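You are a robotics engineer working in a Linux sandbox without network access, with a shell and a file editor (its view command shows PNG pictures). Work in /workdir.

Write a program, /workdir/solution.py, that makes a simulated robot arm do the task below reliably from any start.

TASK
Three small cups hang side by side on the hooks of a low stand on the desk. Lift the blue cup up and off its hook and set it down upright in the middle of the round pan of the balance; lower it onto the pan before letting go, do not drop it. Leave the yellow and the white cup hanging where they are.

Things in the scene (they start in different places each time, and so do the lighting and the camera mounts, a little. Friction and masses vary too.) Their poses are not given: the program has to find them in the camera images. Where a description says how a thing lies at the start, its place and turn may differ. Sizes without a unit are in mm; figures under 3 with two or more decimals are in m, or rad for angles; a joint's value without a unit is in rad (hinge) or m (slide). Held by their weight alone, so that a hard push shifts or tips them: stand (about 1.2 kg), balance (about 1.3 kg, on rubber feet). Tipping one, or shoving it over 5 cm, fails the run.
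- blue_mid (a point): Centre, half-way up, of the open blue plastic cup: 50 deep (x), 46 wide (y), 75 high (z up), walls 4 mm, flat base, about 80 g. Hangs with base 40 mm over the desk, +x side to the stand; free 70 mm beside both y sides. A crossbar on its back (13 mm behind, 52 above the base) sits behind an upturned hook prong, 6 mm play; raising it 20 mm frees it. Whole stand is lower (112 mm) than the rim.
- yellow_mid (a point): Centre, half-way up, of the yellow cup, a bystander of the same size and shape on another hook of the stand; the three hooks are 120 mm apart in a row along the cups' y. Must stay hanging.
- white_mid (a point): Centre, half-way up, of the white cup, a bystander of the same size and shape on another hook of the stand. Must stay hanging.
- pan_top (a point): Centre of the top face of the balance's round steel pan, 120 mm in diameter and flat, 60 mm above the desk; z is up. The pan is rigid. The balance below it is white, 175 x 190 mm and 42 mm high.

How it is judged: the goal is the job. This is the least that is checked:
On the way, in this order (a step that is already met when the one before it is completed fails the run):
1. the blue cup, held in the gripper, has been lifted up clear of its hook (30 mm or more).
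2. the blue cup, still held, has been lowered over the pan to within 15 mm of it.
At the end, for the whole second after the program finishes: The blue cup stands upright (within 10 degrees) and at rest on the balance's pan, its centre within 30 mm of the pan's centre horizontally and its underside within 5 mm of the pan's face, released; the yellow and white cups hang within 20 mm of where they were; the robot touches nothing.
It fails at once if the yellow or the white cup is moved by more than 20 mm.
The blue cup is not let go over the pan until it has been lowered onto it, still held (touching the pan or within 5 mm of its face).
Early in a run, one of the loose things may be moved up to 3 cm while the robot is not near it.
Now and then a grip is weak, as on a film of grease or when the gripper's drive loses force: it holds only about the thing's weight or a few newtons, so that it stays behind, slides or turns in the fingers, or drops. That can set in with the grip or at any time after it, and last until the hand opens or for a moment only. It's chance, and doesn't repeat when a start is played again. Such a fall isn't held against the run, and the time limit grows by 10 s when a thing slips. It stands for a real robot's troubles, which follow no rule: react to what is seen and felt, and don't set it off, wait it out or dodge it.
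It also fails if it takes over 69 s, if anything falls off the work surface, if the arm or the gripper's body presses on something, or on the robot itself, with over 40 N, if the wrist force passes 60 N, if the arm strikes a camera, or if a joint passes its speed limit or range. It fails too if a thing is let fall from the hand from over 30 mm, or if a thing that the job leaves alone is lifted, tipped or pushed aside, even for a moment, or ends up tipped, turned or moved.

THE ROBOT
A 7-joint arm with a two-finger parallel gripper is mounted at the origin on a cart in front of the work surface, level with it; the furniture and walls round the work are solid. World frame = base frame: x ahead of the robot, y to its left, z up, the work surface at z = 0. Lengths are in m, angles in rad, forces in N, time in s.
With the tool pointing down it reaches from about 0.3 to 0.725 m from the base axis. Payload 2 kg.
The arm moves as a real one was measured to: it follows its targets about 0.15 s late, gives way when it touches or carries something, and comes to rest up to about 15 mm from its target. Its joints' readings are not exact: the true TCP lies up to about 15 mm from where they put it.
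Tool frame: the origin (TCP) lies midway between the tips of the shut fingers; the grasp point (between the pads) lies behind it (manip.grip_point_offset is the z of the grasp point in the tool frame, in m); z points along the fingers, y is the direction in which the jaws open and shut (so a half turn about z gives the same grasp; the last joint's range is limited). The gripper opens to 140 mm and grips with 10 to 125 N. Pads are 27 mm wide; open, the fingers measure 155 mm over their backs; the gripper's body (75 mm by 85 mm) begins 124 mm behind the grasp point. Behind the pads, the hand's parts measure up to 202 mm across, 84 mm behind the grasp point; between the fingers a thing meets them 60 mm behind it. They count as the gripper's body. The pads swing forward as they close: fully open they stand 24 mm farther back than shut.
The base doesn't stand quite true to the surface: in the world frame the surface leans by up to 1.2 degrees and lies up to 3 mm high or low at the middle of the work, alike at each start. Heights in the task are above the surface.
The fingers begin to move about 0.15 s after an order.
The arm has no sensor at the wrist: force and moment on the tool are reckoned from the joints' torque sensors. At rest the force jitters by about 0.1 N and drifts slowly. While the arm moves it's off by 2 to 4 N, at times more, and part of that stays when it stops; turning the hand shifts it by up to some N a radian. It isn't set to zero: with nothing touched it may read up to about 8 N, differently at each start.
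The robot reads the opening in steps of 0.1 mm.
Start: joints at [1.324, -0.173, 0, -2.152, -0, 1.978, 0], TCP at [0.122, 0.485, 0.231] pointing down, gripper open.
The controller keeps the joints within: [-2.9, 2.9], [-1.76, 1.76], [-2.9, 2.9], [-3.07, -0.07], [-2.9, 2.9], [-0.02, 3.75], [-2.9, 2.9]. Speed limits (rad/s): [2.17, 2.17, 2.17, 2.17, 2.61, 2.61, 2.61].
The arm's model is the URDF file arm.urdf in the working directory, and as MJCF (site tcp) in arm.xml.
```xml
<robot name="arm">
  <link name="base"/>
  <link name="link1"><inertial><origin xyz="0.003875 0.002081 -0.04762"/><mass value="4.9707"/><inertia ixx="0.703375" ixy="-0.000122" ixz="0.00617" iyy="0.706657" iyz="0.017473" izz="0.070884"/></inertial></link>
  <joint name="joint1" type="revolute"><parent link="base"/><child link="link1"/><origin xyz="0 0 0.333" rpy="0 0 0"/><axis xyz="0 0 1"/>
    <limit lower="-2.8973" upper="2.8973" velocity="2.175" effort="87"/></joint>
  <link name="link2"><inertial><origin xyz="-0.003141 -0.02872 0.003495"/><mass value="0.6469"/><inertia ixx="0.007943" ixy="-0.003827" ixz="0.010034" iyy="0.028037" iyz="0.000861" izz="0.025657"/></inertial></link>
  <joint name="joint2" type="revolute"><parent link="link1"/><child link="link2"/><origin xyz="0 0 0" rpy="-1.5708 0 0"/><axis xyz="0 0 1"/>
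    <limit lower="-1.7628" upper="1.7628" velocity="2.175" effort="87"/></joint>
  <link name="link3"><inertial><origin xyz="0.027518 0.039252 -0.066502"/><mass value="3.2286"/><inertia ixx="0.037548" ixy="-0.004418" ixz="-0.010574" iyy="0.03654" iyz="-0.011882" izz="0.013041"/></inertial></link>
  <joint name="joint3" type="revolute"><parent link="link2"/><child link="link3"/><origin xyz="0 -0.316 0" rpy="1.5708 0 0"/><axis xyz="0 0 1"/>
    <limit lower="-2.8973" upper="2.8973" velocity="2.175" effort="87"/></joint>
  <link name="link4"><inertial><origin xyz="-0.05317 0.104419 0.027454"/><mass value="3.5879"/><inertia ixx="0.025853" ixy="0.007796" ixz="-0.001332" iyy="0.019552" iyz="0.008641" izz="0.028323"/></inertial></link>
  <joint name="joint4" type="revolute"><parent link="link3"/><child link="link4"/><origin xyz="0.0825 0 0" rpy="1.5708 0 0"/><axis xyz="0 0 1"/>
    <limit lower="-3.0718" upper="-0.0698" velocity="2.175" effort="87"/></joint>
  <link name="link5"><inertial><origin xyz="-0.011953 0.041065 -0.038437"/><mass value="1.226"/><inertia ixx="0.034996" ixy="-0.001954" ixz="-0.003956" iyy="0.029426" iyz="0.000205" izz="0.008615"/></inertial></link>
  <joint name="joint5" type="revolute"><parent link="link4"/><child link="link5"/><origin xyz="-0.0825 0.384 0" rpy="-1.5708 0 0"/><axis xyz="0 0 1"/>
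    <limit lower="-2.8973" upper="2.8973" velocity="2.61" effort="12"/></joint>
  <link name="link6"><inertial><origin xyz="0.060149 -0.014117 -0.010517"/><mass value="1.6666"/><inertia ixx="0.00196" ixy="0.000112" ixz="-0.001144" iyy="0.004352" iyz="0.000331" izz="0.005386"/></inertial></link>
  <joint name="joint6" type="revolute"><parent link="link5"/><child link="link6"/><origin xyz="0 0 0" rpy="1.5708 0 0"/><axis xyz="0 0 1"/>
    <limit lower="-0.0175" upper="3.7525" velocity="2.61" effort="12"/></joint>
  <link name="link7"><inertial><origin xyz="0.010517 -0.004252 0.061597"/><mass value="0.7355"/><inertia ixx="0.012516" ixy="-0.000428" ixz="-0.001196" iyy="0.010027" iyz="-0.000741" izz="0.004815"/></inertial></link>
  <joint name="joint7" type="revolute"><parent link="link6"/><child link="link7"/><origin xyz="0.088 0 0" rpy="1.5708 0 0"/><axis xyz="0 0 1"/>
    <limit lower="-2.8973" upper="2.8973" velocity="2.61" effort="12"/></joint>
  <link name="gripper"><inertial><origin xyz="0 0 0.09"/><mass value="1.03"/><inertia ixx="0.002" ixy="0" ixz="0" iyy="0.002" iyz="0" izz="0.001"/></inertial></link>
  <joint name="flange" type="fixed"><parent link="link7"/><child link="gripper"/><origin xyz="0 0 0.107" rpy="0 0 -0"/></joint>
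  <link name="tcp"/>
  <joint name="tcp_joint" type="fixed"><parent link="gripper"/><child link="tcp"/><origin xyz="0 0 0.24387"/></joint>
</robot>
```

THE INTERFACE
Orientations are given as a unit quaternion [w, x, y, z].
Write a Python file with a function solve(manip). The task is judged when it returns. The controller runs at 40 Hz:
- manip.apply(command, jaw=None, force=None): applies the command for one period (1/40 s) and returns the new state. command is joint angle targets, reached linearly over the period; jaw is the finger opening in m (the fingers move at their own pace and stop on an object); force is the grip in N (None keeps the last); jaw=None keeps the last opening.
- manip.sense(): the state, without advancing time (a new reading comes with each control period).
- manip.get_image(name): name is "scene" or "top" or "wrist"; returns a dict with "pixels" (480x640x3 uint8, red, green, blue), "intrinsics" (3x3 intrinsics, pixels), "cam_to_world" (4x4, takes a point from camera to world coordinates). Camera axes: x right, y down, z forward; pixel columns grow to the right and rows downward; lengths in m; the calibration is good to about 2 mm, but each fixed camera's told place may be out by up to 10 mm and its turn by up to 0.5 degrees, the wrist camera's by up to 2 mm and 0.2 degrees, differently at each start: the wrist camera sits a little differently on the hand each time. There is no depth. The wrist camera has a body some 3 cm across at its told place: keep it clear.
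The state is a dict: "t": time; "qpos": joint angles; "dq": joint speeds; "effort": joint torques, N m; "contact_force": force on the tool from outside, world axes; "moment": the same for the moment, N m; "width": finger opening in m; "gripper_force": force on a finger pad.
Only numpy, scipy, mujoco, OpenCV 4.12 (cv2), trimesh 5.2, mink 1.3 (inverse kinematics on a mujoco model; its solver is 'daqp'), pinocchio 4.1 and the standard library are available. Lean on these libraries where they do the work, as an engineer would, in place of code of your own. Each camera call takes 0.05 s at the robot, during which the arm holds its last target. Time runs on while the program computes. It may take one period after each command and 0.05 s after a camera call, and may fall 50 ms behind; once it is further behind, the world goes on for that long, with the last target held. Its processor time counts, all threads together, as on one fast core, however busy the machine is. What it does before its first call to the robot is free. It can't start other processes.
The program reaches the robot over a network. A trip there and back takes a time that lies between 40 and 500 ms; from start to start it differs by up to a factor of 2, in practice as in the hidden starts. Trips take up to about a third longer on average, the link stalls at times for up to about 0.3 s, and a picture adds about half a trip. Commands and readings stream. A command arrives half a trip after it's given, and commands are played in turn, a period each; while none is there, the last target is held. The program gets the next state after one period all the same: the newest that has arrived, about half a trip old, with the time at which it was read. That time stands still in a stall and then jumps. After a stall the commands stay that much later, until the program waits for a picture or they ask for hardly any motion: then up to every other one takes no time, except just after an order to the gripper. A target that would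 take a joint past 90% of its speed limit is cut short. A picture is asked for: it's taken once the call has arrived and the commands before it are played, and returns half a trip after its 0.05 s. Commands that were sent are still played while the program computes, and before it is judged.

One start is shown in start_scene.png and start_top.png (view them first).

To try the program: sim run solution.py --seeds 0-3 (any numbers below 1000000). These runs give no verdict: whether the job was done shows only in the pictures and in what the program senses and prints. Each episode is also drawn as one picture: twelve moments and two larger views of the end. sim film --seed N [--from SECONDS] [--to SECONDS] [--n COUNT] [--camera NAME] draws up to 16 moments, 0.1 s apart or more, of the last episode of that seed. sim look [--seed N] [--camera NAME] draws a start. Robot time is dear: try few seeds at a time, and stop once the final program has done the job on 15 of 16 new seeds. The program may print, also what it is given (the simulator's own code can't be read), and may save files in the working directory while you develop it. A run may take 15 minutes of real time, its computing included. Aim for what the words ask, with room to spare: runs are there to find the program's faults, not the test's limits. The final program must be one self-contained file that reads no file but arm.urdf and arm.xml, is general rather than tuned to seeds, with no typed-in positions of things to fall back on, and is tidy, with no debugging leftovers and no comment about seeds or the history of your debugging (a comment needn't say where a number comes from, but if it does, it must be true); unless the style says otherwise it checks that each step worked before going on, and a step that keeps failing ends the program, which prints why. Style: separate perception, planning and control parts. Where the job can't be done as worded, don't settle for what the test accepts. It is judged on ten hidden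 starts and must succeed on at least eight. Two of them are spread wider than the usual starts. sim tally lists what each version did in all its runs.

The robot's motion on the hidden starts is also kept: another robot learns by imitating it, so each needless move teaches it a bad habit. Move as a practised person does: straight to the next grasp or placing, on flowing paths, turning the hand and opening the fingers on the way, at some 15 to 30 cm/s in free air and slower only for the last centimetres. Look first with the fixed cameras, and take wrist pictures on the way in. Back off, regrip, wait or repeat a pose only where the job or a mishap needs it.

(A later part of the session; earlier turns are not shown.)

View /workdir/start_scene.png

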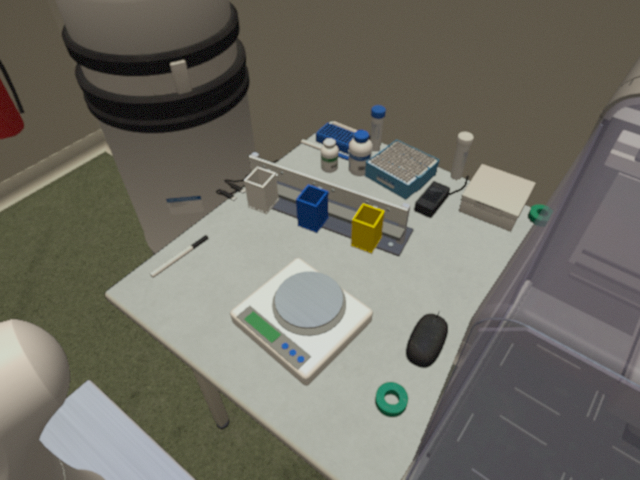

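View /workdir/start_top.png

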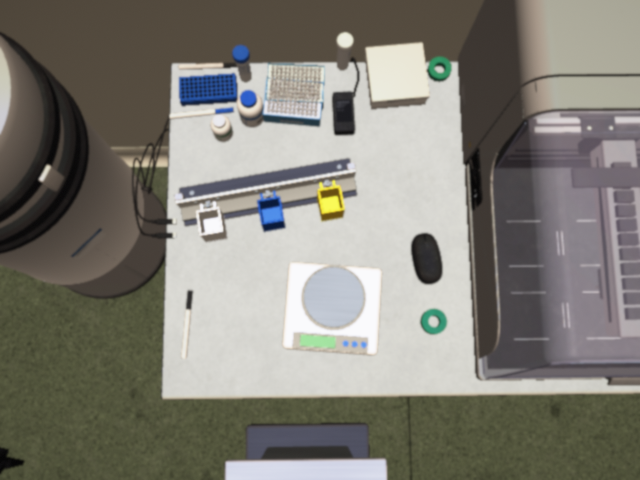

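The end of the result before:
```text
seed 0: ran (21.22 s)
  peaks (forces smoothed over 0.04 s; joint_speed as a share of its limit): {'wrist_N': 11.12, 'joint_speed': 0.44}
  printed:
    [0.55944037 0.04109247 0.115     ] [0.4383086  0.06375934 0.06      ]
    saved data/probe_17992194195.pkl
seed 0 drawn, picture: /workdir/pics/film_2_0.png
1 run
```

```bash
cd /workdir; cat > an.py <<'E'
import pickle,sys,numpy as np,cv2,mujoco
np.set_printoptions(precision=4,suppress=True,linewidth=200)
m=mujoco.MjModel.from_xml_path('arm.xml'); d=mujoco.MjData(m)
def fk(q):
    d.qpos[:]=q; mujoco.mj_kinematics(m,d); T=np.eye(4);T[:3,:3]=d.site_xmat[0].reshape(3,3);T[:3,3]=d.site_xpos[0]; return T
def montage(ims,f,c=3):
    ims=list(ims)
    while len(ims)%c: ims.append(np.zeros_like(ims[0]))
    cv2.imwrite(f,np.vstack([np.hstack(ims[i:i+c]) for i in range(0,len(ims),c)]))
E
python - <<'E'
from an import *
import glob
log,imgs=pickle.load(open(glob.glob('data/probe_*')[0],'rb'))
montage([i[1]['pixels'][...,::-1] for i in imgs[2:]],'m.png',4)
for n,im,s,k in imgs:
    if n=='wrist':
        X=np.linalg.inv(fk(s['qpos']))@im['cam_to_world']; print(k,s['t'],X[:3,3],X[:3,2],'err',(fk(s['qpos'])-fk(log[k-1][0]))[:3,3]*1000, (s['qpos']-log[k-1][0])*1000)
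for k in range(0,len(log),5):
    c,j,s=log[k]; print(k,round(s['t'],3),fk(c)[:3,3],(fk(s['qpos'])-fk(c))[:3,3].round(4)*1000,s['contact_force'].round(1),round(s['width'],4),round(s['gripper_force'],1))
E
```

View /workdir/m.png

```text
142 4.4333 [-0.0772 -0.0126 -0.2226] [0.2303 0.0002 0.9731] err [-1.0234 -0.6129 -3.0225] [ 15.4787 -10.2437 -15.896  -21.796   -1.7716  20.7248 -22.4259]
202 6.2583 [-0.0772 -0.0126 -0.2225] [0.2302 0.0002 0.9731] err [-5.4391 -1.4166 -2.4186] [ 15.1751  -4.6541 -15.9277 -10.2827  -1.7494  -3.8699 -18.263 ]
242 7.575 [-0.0772 -0.0126 -0.2226] [0.2303 0.0002 0.9731] err [-6.012  -1.3942 -1.743 ] [ 15.2864 -10.2336 -15.8848 -16.4734  -1.7675   0.2153 -17.6196]
282 8.9083 [-0.0772 -0.0126 -0.2226] [0.2303 0.0002 0.9731] err [-1.3775 -1.6105 -1.7433] [  5.7382   3.0314  -7.4592   0.5824  -1.7699  -3.5841 -22.9218]
342 10.7167 [-0.0772 -0.0126 -0.2226] [0.2303 0.0002 0.9731] err [-4.2434 -0.5698 -0.323 ] [  7.9595   4.238   -7.4455   8.7853  -1.7496 -22.3331 -14.0131]
422 13.6333 [-0.0772 -0.0126 -0.2226] [0.2303 0.0002 0.9731] err [-2.4995 -3.2212 -1.9368] [ -8.2292  16.3263   3.1349  16.5775  -1.7434 -23.8463 -24.9778]
482 15.4667 [-0.0772 -0.0126 -0.2226] [0.2303 0.0002 0.9731] err [-3.9439 -3.3286 -1.0914] [ -8.2413   5.2554   3.1117   7.1681  -1.7738 -20.3932 -24.8103]
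570 18.025 [-0.0772 -0.0126 -0.2226] [0.2303 0.0002 0.9731] err [-4.5196 -3.3047  8.7367] [ -8.2055 -18.8466   3.1408  11.4131  -1.7275 -47.8347 -24.3645]
630 19.8417 [-0.0772 -0.0126 -0.2226] [0.2303 0.0002 0.9731] err [ 4.0802  0.1052 -2.7374] [ -3.454   -8.2716   3.0748 -20.6687  -0.3922  35.5929 -22.1941]
0 0.583 [0.122  0.4847 0.23  ] [ 0.1  0.  -0. ] [ 1.9  1.3 -3.1] 0.14 0.0
5 0.7 [0.1226 0.4841 0.23  ] [-0.5  0.6  0. ] [ 1.9  1.1 -2.9] 0.14 0.0
10 0.817 [0.1253 0.4811 0.2299] [-3.2  3.6  0.1] [ 2.   1.1 -2.9] 0.14 0.0
15 0.942 [0.1315 0.4744 0.2298] [-9.4 10.2  0.1] [ 2.3  0.7 -3.1] 0.128 0.0
20 1.083 [0.1419 0.4631 0.2295] [-19.8  21.1  -0.1] [ 2.2  1.4 -3.3] 0.0926 0.0
25 1.208 [0.1569 0.4467 0.2291] [-32.5  35.7  -1. ] [ 1.8  2.6 -3.5] 0.09 0.0
30 1.317 [0.1765 0.4254 0.2287] [-45.4  52.8  -2.2] [-0.   4.6 -4.9] 0.09 0.0
35 1.45 [0.2005 0.3993 0.2281] [-55.6  67.9  -3. ] [ 0.9  2.6 -4.7] 0.09 0.0
40 1.558 [0.2282 0.3691 0.2274] [-68.5  84.1  -2.4] [-0.1  3.6 -3.9] 0.09 0.0
45 1.708 [0.2589 0.3356 0.2266] [-73.7  90.8  -1.4] [ 1.5  2.7 -3.9] 0.09 0.0
50 1.833 [0.2918 0.2998 0.2258] [-80.8  98.6  -0.8] [ 0.5  3.7 -4.1] 0.09 0.0
55 1.958 [0.3257 0.2629 0.225 ] [-85.9 103.4  -0.3] [ 1.9  2.8 -3.7] 0.09 0.0
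60 2.083 [0.3596 0.226  0.2242] [-88.9 104.9   0.1] [ 2.8  2.5 -4.3] 0.09 0.0
65 2.208 [0.3925 0.1902 0.2234] [-89.7 102.7   0.6] [ 0.4  2.6 -3.8] 0.09 0.0
70 2.317 [0.4232 0.1567 0.2226] [-92.7 102.3   1.2] [ 4.1  1.4 -4.1] 0.09 0.0
75 2.45 [0.451  0.1265 0.2219] [-89.4  89.6   1.2] [ 3.5  1.1 -3.6] 0.09 0.0
80 2.583 [0.4749 0.1004 0.2213] [-82.2  76.4   1.3] [ 5.6  1.6 -4.4] 0.09 0.0
85 2.692 [0.4946 0.0791 0.2209] [-76.4  69.3   1.9] [ 2.8 -1.2 -3.7] 0.09 0.0
90 2.833 [0.5096 0.0627 0.2205] [-60.5  52.3   1.3] [ 5.1 -0.2 -5. ] 0.09 0.0
95 2.958 [0.52   0.0514 0.2202] [-47.4  38.3  -0.1] [ 4.5 -1.5 -3.8] 0.09 0.0
100 3.083 [0.5261 0.0447 0.2201] [-34.   25.   -1.4] [ 4.8 -1.1 -4.1] 0.09 0.0
105 3.2 [0.5289 0.0417 0.22  ] [-22.3  14.6  -2.2] [ 4.  -1.2 -4.2] 0.09 0.0
110 3.317 [0.5294 0.0411 0.22  ] [-12.4   6.2  -2.8] [ 4.  -1.  -2.9] 0.09 0.0
115 3.458 [0.5294 0.0411 0.22  ] [-4.6  0.3 -3.2] [ 3.5  0.5 -1.8] 0.09 0.0
120 3.583 [0.5294 0.0411 0.22  ] [-1.7 -1.3 -3.2] [ 4.1 -0.8 -4.2] 0.09 0.0
125 3.708 [0.5294 0.0411 0.22  ] [-1.1 -0.9 -3.1] [ 4.2 -1.5 -5. ] 0.09 0.0
130 3.833 [0.5294 0.0411 0.22  ] [-1.  -0.5 -3. ] [ 4.3 -2.1 -4.8] 0.09 0.0
135 3.942 [0.5294 0.0411 0.22  ] [-1.  -0.5 -3. ] [ 3.9 -1.8 -4.8] 0.09 0.0
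140 4.075 [0.5294 0.0411 0.22  ] [-1.  -0.6 -3. ] [ 3.7 -1.2 -4.5] 0.09 0.0
145 4.533 [0.5297 0.0411 0.2195] [-1.3 -0.6 -2.5] [ 3.9 -1.2 -4.8] 0.09 0.0
150 4.658 [0.5318 0.0411 0.2153] [-3.4 -0.6  1.7] [ 3.9 -1.3 -4.6] 0.09 0.0
155 4.758 [0.5365 0.0411 0.2059] [-8.1 -0.6 11.1] [ 4.  -1.3 -4.8] 0.09 0.0
160 4.908 [0.543  0.0411 0.1928] [-14.7  -0.6  23.7] [ 3.8 -1.2 -4.5] 0.09 0.0
165 5.042 [0.5499 0.0411 0.179 ] [-22.5  -1.   32.9] [ 5.7 -1.7 -1.4] 0.09 0.0
170 5.15 [0.5555 0.0411 0.1679] [-26.3  -1.2  35.6] [ 2.  -1.9 -1.7] 0.09 0.0
175 5.283 [0.5586 0.0411 0.1616] [-22.8  -1.4  26.3] [ 4.6 -1.5 -4.3] 0.09 0.0
180 5.408 [0.5594 0.0411 0.16  ] [-16.9  -1.5  12.3] [ 4.7 -2.  -3.1] 0.09 0.0
185 5.533 [0.5594 0.0411 0.16  ] [-11.3  -1.6   1.2] [ 4.9 -2.2 -5.1] 0.09 0.0
190 5.658 [0.5594 0.0411 0.16  ] [-7.8 -1.6 -3.5] [ 4.9 -2.1 -4.4] 0.09 0.0
195 5.767 [0.5594 0.0411 0.16  ] [-6.6 -1.5 -3.5] [ 4.  -1.1 -3.7] 0.09 0.0
200 5.908 [0.5594 0.0411 0.16  ] [-5.5 -1.4 -2.5] [ 5.2 -1.3 -3.9] 0.09 0.0
205 6.35 [0.5597 0.0411 0.16  ] [-5.8 -1.4 -2.5] [ 5.5 -1.3 -4.5] 0.09 0.0
210 6.475 [0.5615 0.0411 0.16  ] [-7.5 -1.4 -2.5] [ 5.4 -1.2 -4.3] 0.09 0.0
215 6.608 [0.5636 0.0411 0.16  ] [-9.6 -1.5 -2.4] [ 5.5 -1.3 -4.6] 0.09 0.0
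220 6.725 [0.5644 0.0411 0.16  ] [-10.3  -1.4  -2.3] [ 5.7 -0.8 -5. ] 0.09 0.0
225 6.858 [0.5644 0.0411 0.16  ] [-9.1 -1.4 -1.4] [ 3.7 -0.  -5. ] 0.09 0.0
230 6.958 [0.5644 0.0411 0.16  ] [-7.6 -1.4 -1. ] [ 3.2 -1.5 -3.3] 0.09 0.0
235 7.092 [0.5644 0.0411 0.16  ] [-6.4 -1.4 -1.4] [ 3.1 -0.7 -4.2] 0.09 0.0
240 7.233 [0.5644 0.0411 0.16  ] [-6.2 -1.4 -1.9] [ 4.5  0.1 -3.9] 0.09 0.0
245 7.667 [0.5642 0.0414 0.16  ] [-5.7 -1.7 -1.7] [ 5.2 -1.  -4.7] 0.09 0.0
250 7.8 [0.5624 0.0431 0.16  ] [-4.  -3.4 -1.8] [ 5.4 -0.9 -4.6] 0.09 0.0
255 7.925 [0.5603 0.0453 0.16  ] [-1.8 -5.6 -1.7] [ 5.4 -1.1 -4.7] 0.09 0.0
260 8.05 [0.5594 0.0461 0.16  ] [-1.  -6.  -1.7] [ 6.  -0.5 -4.1] 0.09 0.0
265 8.175 [0.5594 0.0461 0.16  ] [-1.2 -4.4 -1.8] [ 4.8 -1.4 -3.9] 0.09 0.0
270 8.3 [0.5594 0.0461 0.16  ] [-1.3 -2.2 -1.7] [ 3.6 -1.7 -2.5] 0.09 0.0
275 8.433 [0.5594 0.0461 0.16  ] [-1.4 -1.6 -1.8] [ 3.4 -2.7 -2.3] 0.09 0.0
280 8.55 [0.5594 0.0461 0.16  ] [-1.4 -1.6 -1.7] [ 3.7 -2.5 -2.4] 0.09 0.0
285 9.008 [0.5594 0.046  0.1598] [-1.4 -1.5 -1.6] [ 3.6 -2.7 -2.4] 0.09 0.0
290 9.125 [0.5594 0.0457 0.1584] [-1.3 -1.2 -0.1] [ 3.4 -2.9 -2.4] 0.09 0.0
295 9.258 [0.5594 0.0449 0.1553] [-1.4 -0.4  3. ] [ 3.4 -2.9 -2.2] 0.0841 0.0
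300 9.383 [0.5594 0.0438 0.1509] [-1.3  0.7  7.3] [ 4.1 -2.4 -2.6] 0.0531 0.0
305 9.45 [0.5594 0.0427 0.1463] [-1.4  1.8 11.8] [ 3.7 -2.6 -2.3] 0.0461 0.0
310 9.617 [0.5594 0.0418 0.1426] [-3.2  2.5 12.9] [ 5.1 -2.4 -3.4] 0.046 0.0
315 9.758 [0.5594 0.0412 0.1405] [-4.9  1.9 10.3] [ 4.9 -2.2 -3.7] 0.046 0.0
320 9.875 [0.5594 0.0411 0.14  ] [-4.9  1.   6.6] [ 4.6 -2.1 -2.7] 0.046 0.0
325 10.008 [0.5594 0.0411 0.14  ] [-4.8 -0.1  2.2] [ 2.7 -2.5 -4.8] 0.046 0.0
330 10.133 [0.5594 0.0411 0.14  ] [-4.6 -0.5 -0. ] [ 6.5  0.5 -2.8] 0.046 0.0
335 10.258 [0.5594 0.0411 0.14  ] [-4.4 -0.6 -0.4] [ 5.6 -1.1 -3. ] 0.046 0.0
340 10.358 [0.5594 0.0411 0.14  ] [-4.3 -0.5 -0.3] [ 5.8 -1.7 -2.8] 0.046 0.0
345 11.4 [0.5591 0.0412 0.14  ] [-3.9 -0.6 -0.3] [ 5.3 -1.3 -3.1] 0.046 0.0
350 11.55 [0.5562 0.0417 0.14  ] [-1.  -1.2 -0.3] [ 5.5 -1.  -3.3] 0.046 0.0
355 11.675 [0.5489 0.0431 0.14  ] [ 6.3 -2.5 -0.3] [ 5.3 -1.4 -3.3] 0.046 0.0
360 11.808 [0.5369 0.0453 0.14  ] [18.  -4.8 -0.5] [ 5.9 -1.  -3.7] 0.046 0.0
365 11.933 [0.521  0.0483 0.14  ] [31.7 -7.9 -2.5] [ 7.2 -0.5 -3.4] 0.046 0.0
370 12.058 [0.5027 0.0517 0.14  ] [ 43.5 -10.5  -5.2] [ 5.9 -0.3 -4.8] 0.046 0.0
375 12.192 [0.4839 0.0552 0.14  ] [ 49.1 -11.4  -6. ] [ 6.6 -1.6 -4.8] 0.046 0.0
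380 12.308 [0.4668 0.0584 0.14  ] [ 50.2 -11.2  -5.3] [ 5.8 -0.3 -3.6] 0.046 0.0
385 12.417 [0.4531 0.061  0.14  ] [ 47.1 -10.4  -4.4] [ 3.6 -1.6 -4.4] 0.046 0.0
390 12.558 [0.4439 0.0627 0.14  ] [34.  -8.2 -3.8] [ 3.4 -0.4 -4.9] 0.046 0.0
395 12.683 [0.4393 0.0636 0.14  ] [21.3 -6.3 -3.4] [ 3.7 -2.4 -3.7] 0.046 0.0
400 12.792 [0.4383 0.0638 0.14  ] [10.7 -4.8 -3. ] [ 5.4 -1.2 -5.6] 0.046 0.0
405 12.925 [0.4383 0.0638 0.14  ] [ 1.7 -3.6 -2.3] [ 5.2 -2.5 -4.1] 0.046 0.0
410 13.058 [0.4383 0.0638 0.14  ] [-2.3 -3.2 -1.9] [ 6.1 -1.3 -3.3] 0.046 0.0
415 13.175 [0.4383 0.0638 0.14  ] [-2.8 -3.3 -1.9] [ 4.9 -0.8 -3.2] 0.046 0.0
420 13.3 [0.4383 0.0638 0.14  ] [-2.6 -3.2 -2. ] [ 4.6 -2.6 -4. ] 0.046 0.0
425 13.733 [0.4383 0.0638 0.1396] [-2.5 -3.2 -1.5] [ 3.7 -2.1 -3.5] 0.046 0.0
430 13.867 [0.4383 0.0638 0.1361] [-2.5 -3.2  2. ] [ 3.5 -2.1 -3.3] 0.046 0.0
435 13.992 [0.4383 0.0638 0.1282] [-2.5 -3.2  9.8] [ 3.5 -2.  -3.2] 0.0451 0.0
440 14.117 [0.4383 0.0638 0.1173] [-2.6 -3.2 20.2] [ 3.9 -1.8 -3. ] 0.0153 0.0
445 14.242 [0.4383 0.0638 0.1059] [-3.5 -3.4 28.7] [ 3.9 -1.8 -2.3] 0.0 0.0
450 14.367 [0.4383 0.0638 0.0966] [-5.  -3.6 30.9] [ 4.6 -1.2 -2.8] 0.0 0.0
455 14.492 [0.4383 0.0638 0.0913] [-6.  -3.7 25. ] [ 4.9 -1.1 -3.1] 0.0 0.0
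460 14.617 [0.4383 0.0638 0.09  ] [-6.1 -3.7 14.1] [ 4.4 -1.8 -4.4] 0.0 0.0
465 14.742 [0.4383 0.0638 0.09  ] [-5.6 -3.6  4.4] [ 5.  -2.1 -4.1] 0.0 0.0
470 14.858 [0.4383 0.0638 0.09  ] [-4.8 -3.4 -0.2] [ 4.6 -2.1 -3.5] 0.0 0.0
475 14.992 [0.4383 0.0638 0.09  ] [-4.2 -3.3 -1.2] [ 4.8 -1.4 -3.3] 0.0 0.0
480 15.108 [0.4383 0.0638 0.09  ] [-4.  -3.3 -1.1] [ 4.2 -1.9 -3.2] 0.0 0.0
485 15.55 [0.4383 0.0638 0.088 ] [-3.9 -3.3  0.9] [ 3.9 -2.4 -3.4] 0.0 0.0
490 15.692 [0.4383 0.0638 0.0855] [-4.  -3.3  3.4] [ 4.  -2.3 -3.3] 0.0 0.0
495 15.817 [0.4383 0.0638 0.083 ] [-3.9 -3.3  5.9] [ 3.9 -2.2 -3.4] 0.0 0.0
500 15.925 [0.4383 0.0638 0.0805] [-4.  -3.3  8. ] [ 4.   0.1 -4. ] 0.0 0.0
505 16.058 [0.4383 0.0638 0.078 ] [-4.5 -3.4  8.3] [ 4.4 -0.9 -3.8] 0.0 0.0
510 16.183 [0.4383 0.0638 0.0755] [-4.7 -3.4  8. ] [ 5.6 -2.  -4.2] 0.0 0.0
515 16.308 [0.4383 0.0638 0.073 ] [-4.6 -3.4  7.8] [ 2.9 -1.9 -3. ] 0.0 0.0
520 16.4 [0.4383 0.0638 0.0705] [-4.5 -3.4  8.4] [ 3.2 -2.  -4.2] 0.0 0.0
525 16.567 [0.4383 0.0638 0.068 ] [-4.5 -3.3  7.6] [ 5.6 -0.4 -4.2] 0.0 0.0
530 16.675 [0.4383 0.0638 0.0655] [-4.5 -3.3  8. ] [ 4.1 -1.1 -4.3] 0.0 0.0
535 16.808 [0.4383 0.0638 0.063 ] [-4.4 -3.3  8.4] [ 4.9 -1.3 -5.4] 0.0 0.0
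540 16.925 [0.4383 0.0638 0.0605] [-4.4 -3.3  8.8] [ 6.1 -3.1 -4.1] 0.0 0.0
545 17.058 [0.4383 0.0638 0.058 ] [-4.4 -3.3  8.8] [ 1.8 -0.8 10. ] 0.0 6.3
550 17.192 [0.4383 0.0638 0.058 ] [-4.4 -3.3  8.8] [ 1.5 -0.9  6.6] 0.0 4.1
555 17.317 [0.4383 0.0638 0.058 ] [-4.5 -3.3  8.8] [ 2.  -1.2  7.5] 0.0 4.7
560 17.425 [0.4383 0.0638 0.058 ] [-4.5 -3.3  8.7] [ 1.7 -1.6  8.8] 0.0 5.3
565 17.567 [0.4383 0.0638 0.058 ] [-4.5 -3.3  8.7] [ 1.6 -1.8  8.4] 0.0 5.4
570 18.05 [0.4383 0.0638 0.058 ] [-4.5 -3.3  8.7] [ 1.7 -1.7  8.6] 0.0 5.4
575 18.175 [0.4383 0.0638 0.0618] [-4.5 -3.3  5. ] [ 1.8 -1.6  8.5] 0.0 5.3
580 18.3 [0.4383 0.0638 0.0767] [-4.5 -3.3 -9.9] [ 1.8 -1.8  8.5] 0.0 5.3
585 18.425 [0.4383 0.0638 0.1031] [ -3.5  -2.5 -36.1] [3.4 1.8 3. ] 0.0119 2.7
590 18.542 [0.4383 0.0638 0.1356] [ -3.   -0.8 -68.7] [ 5.9 -1.5 -1.8] 0.0411 0.0
595 18.667 [0.4383 0.0638 0.1666] [  2.1  -0.  -93.6] [ 3.5 -0.8 -7.8] 0.0723 0.0
600 18.8 [0.4383 0.0638 0.1888] [  9.8   1.  -89.4] [ 3.8 -2.1 -5.1] 0.09 0.0
605 18.917 [0.4383 0.0638 0.1988] [ 12.3   1.4 -63.8] [ 4.4 -0.8 -2.3] 0.09 0.0
610 19.042 [0.4383 0.0638 0.2   ] [ 10.4   1.1 -29.2] [ 6.1 -3.5 -2.8] 0.09 0.0
615 19.175 [0.4383 0.0638 0.2   ] [ 7.   0.5 -6.1] [ 2.4  1.  -2.9] 0.09 0.0
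620 19.292 [0.4383 0.0638 0.2   ] [ 5.3  0.3 -0.8] [ 4.4 -1.1 -4.2] 0.09 0.0
625 19.417 [0.4383 0.0638 0.2   ] [ 4.4  0.1 -1.8] [ 4.3 -1.7 -4.8] 0.09 0.0
```

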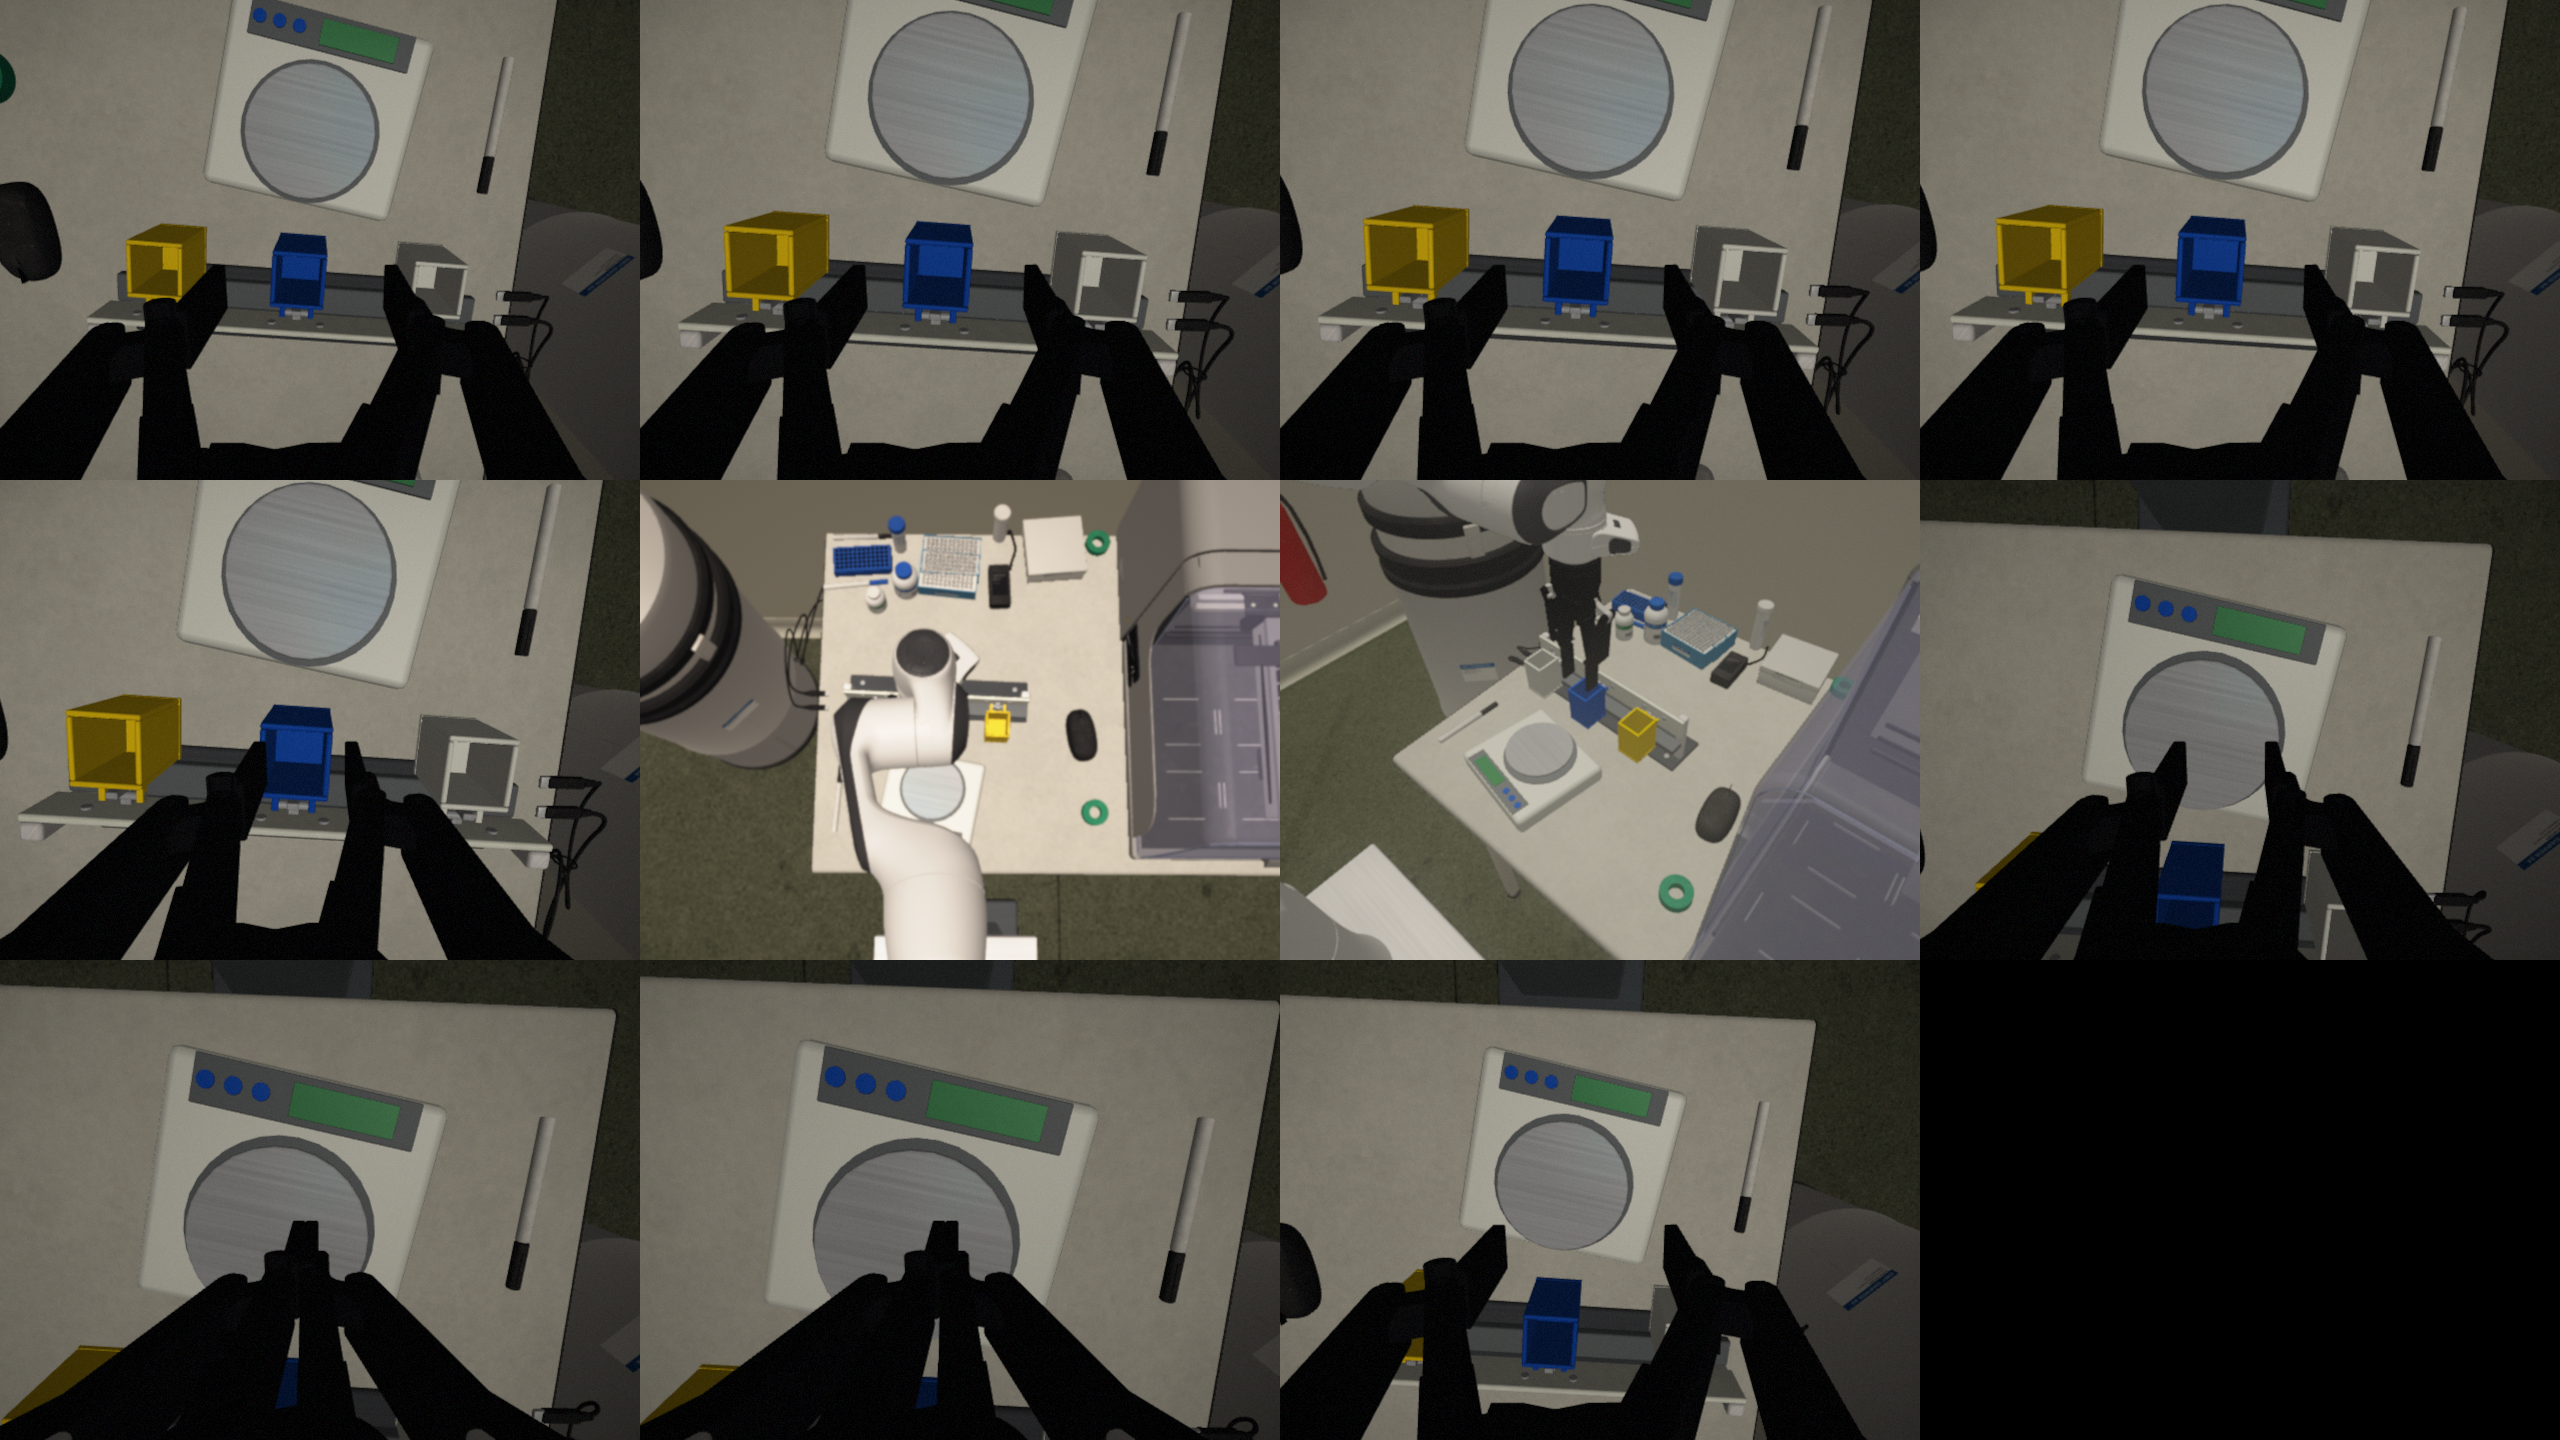

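```bash
cd /workdir; python -c "import matplotlib; print(matplotlib.__version__)"; cat >> an.py <<'E'
def jac(q,back=0.24387):
    d.qpos[:]=q; mujoco.mj_kinematics(m,d); mujoco.mj_comPos(m,d)
    jp=np.zeros((3,7));jr=np.zeros((3,7)); p=d.site_xpos[0]-back*d.site_xmat[0].reshape(3,3)[:,2]
    mujoco.mj_jac(m,d,jp,jr,p,m.site_bodyid[0]); return np.vstack([jp,jr])
def plot(rows,f,W=1600,H=150):
    out=[]
    for name,curves in rows:
        im=np.full((H,W,3),255,np.uint8); lo=min(np.min(c) for c in curves); hi=max(np.max(c) for c in curves)+1e-9
        y=lambda v:(H-5-(H-10)*(v-lo)/(hi-lo))
        cv2.line(im,(0,int(y(0))),(W,int(y(0))),(200,200,200))
        for c,col in zip(curves,[(0,0,255),(0,150,0),(255,0,0),(0,0,0)]):
            cv2.polylines(im,[np.c_[np.linspace(0,W-1,len(c)),y(np.array(c))].astype(np.int32)],False,col,1,cv2.LINE_AA)
        cv2.putText(im,'%s [%.3g, %.3g] n=%d'%(name,lo,hi,len(curves[0])),(5,15),0,.5,(0,0,0)); im[-1]=0; out.append(im)
    cv2.imwrite(f,np.vstack(out))
E
python - <<'E'
from an import *
import glob
log,imgs=pickle.load(open(glob.glob('data/probe_*')[0],'rb'))
C=np.array([l[0] for l in log]);Q=np.array([l[2]['qpos'] for l in log]);V=np.array([l[2]['dq'] for l in log])
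Kq=np.diag([40,30,50,25,35,25,10.]);Dq=np.diag([4,6,5,5,3,2,1.]);Kx=np.diag([400,400,400,15,15,15.]);Dx=np.diag([37,37,37,2,2,2.])
tau=[]
for k in range(len(log)):
    J=jac(Q[k]); tau.append((Kq+J.T@Kx@J)@(C[max(k-8,0)]-Q[k])-(Dq+J.T@Dx@J)@V[k])
tau=np.array(tau)
plot([('j%d'%(i+1),[tau[:,i].clip(-3,3),(V[:,i]*10).clip(-2,2)]) for i in range(7)],'p.png')
a=imgs[3][1]['pixels'][190:350,220:380,::-1]; b=imgs[0][1]['pixels'][200:360,210:370,::-1]; c=imgs[1][1]['pixels'][170:330,200:360,::-1]
cv2.imwrite('z.png',cv2.resize(np.hstack([cv2.convertScaleAbs(a,alpha=1.8),b,c]),None,fx=4,fy=4,interpolation=cv2.INTER_CUBIC))
E
```

View /workdir/p.png

View /workdir/z.png

```text
Traceback (most recent call last):
  File "<string>", line 1, in <module>
    import matplotlib; print(matplotlib.__version__)
    ^^^^^^^^^^^^^^^^^
ModuleNotFoundError: No module named 'matplotlib'
```

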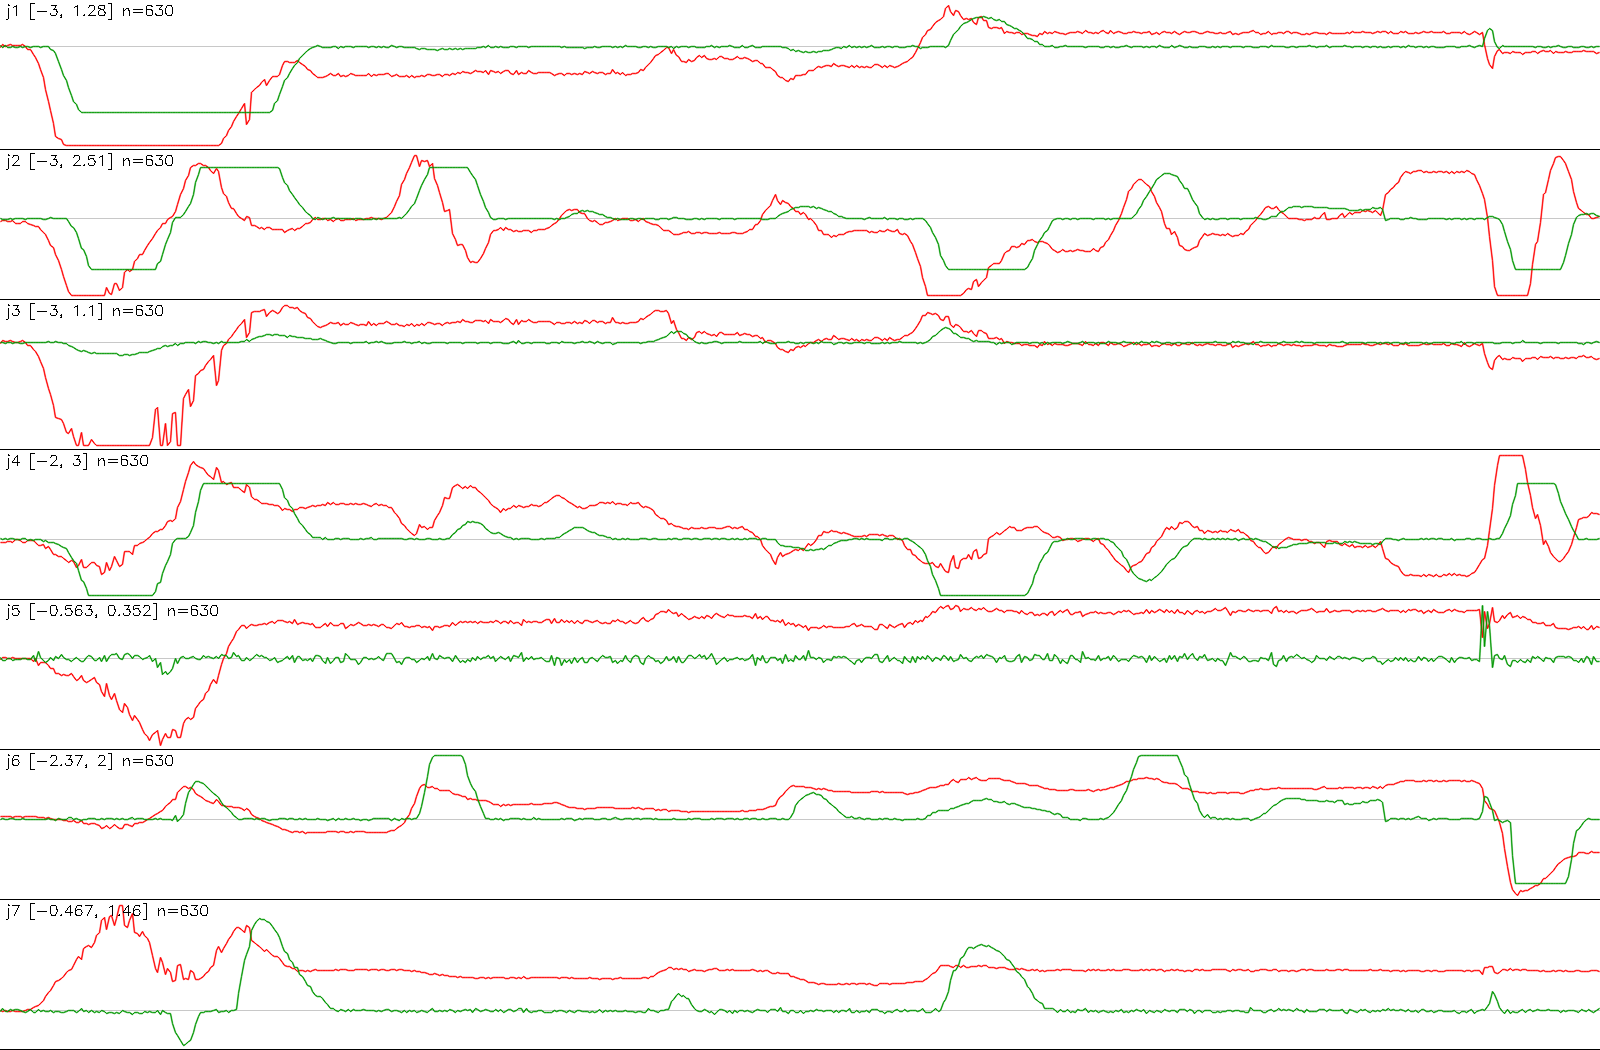

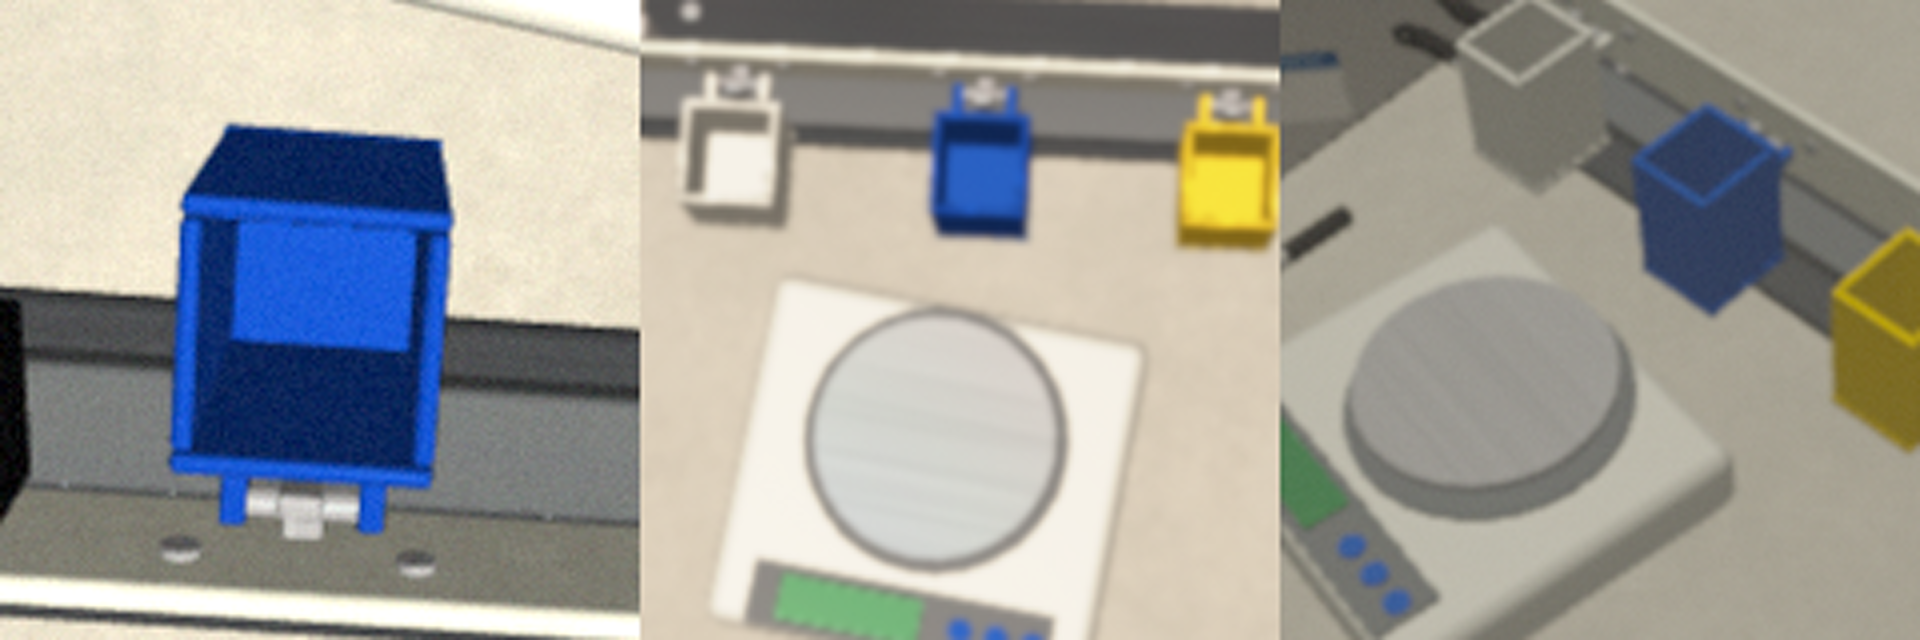

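```bash
cd /workdir; cat > ident.py <<'E'
from an import *
import glob
from scipy.optimize import least_squares
log,imgs=pickle.load(open(glob.glob('data/probe_*')[0],'rb'))
C=np.array([l[0] for l in log]);Q=np.array([l[2]['qpos'] for l in log]);t=np.array([l[2]['t'] for l in log])
ks=sorted(set([i[3] for i in imgs]))
tc=np.zeros(len(log))
for a,b in zip(ks[:-1],ks[1:]):
    tc[a:b]=np.arange(b-a)/40+np.median(t[a:b]-np.arange(b-a)/40)
m.opt.gravity[:]=0; m.opt.timestep=0.004; m.opt.integrator=mujoco.mjtIntegrator.mjINT_IMPLICITFAST
m.dof_solimp[:,0]=.99; m.dof_solimp[:,1]=.999; m.dof_solref[:,0]=.008
ts=np.arange(t[0],t[-1],.004); sd=mujoco.MjData(m)
def sim(p):
    Kq=np.array([40,30,50,25,35,25,10.])*p[0]; m.dof_damping[:]=np.array([4,6,5,5,3,2,1.])*p[1]
    Kx=np.repeat(p[2:4],3);Dx=np.repeat(p[4:6],3); m.dof_frictionloss[:]=p[7:14]
    mujoco.mj_resetData(m,sd); sd.qpos[:]=Q[0]; out=[]
    Ct=np.array([np.interp(ts-p[6],tc,C[:,i]) for i in range(7)]).T; J=np.zeros((6,7))
    for c in Ct:
        mujoco.mj_step1(m,sd); mujoco.mj_jac(m,sd,J[:3],J[3:],sd.xpos[-1],m.nbody-1)
        sd.qfrc_applied[:]=Kq*(c-sd.qpos)+J.T@(Kx*(J@(c-sd.qpos))-Dx*(J@sd.qvel))+p[14:21]
        mujoco.mj_step2(m,sd); out.append(sd.qpos.copy())
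    out=np.array(out); return np.array([np.interp(t,ts,out[:,i]) for i in range(7)]).T
ok=np.ones(len(t),bool); ok[540:590]=False
p0=np.r_[1,1,400,15,37,2,.2,[.6,.6,.6,.6,.5,.6,.3],np.zeros(7)+.01]
r=least_squares(lambda p:np.r_[((sim(p)-Q)[ok]).ravel()*1000,p[14:]*10],p0,x_scale=np.abs(p0)+.1,diff_step=None,loss='soft_l1',f_scale=3,max_nfev=25,jac='2-point')
print(r.x); S=sim(r.x); print(np.sqrt(((S-Q)[ok]**2).mean(0))*1000)
plot([('j%d'%(i+1),[(Q-C)[:,i].clip(-.05,.05),(S-C)[:,i].clip(-.05,.05)]) for i in range(7)],'p.png')
E
time python ident.py
```

View /workdir/p.png

```text
[  0.9334   1.0414 758.8973  17.607   37.6689   2.1423   0.2732   0.7992   0.9986   0.6183   0.9315   0.9428   0.7451   0.5091   0.0672   1.0372   0.0781  -0.9285  -0.2331  -0.0881  -0.1272]
[1.1638 1.8305 0.5905 1.5405 0.2733 2.3219 0.7796]

real	0m31.849s
user	0m38.612s
sys	0m0.088s
```

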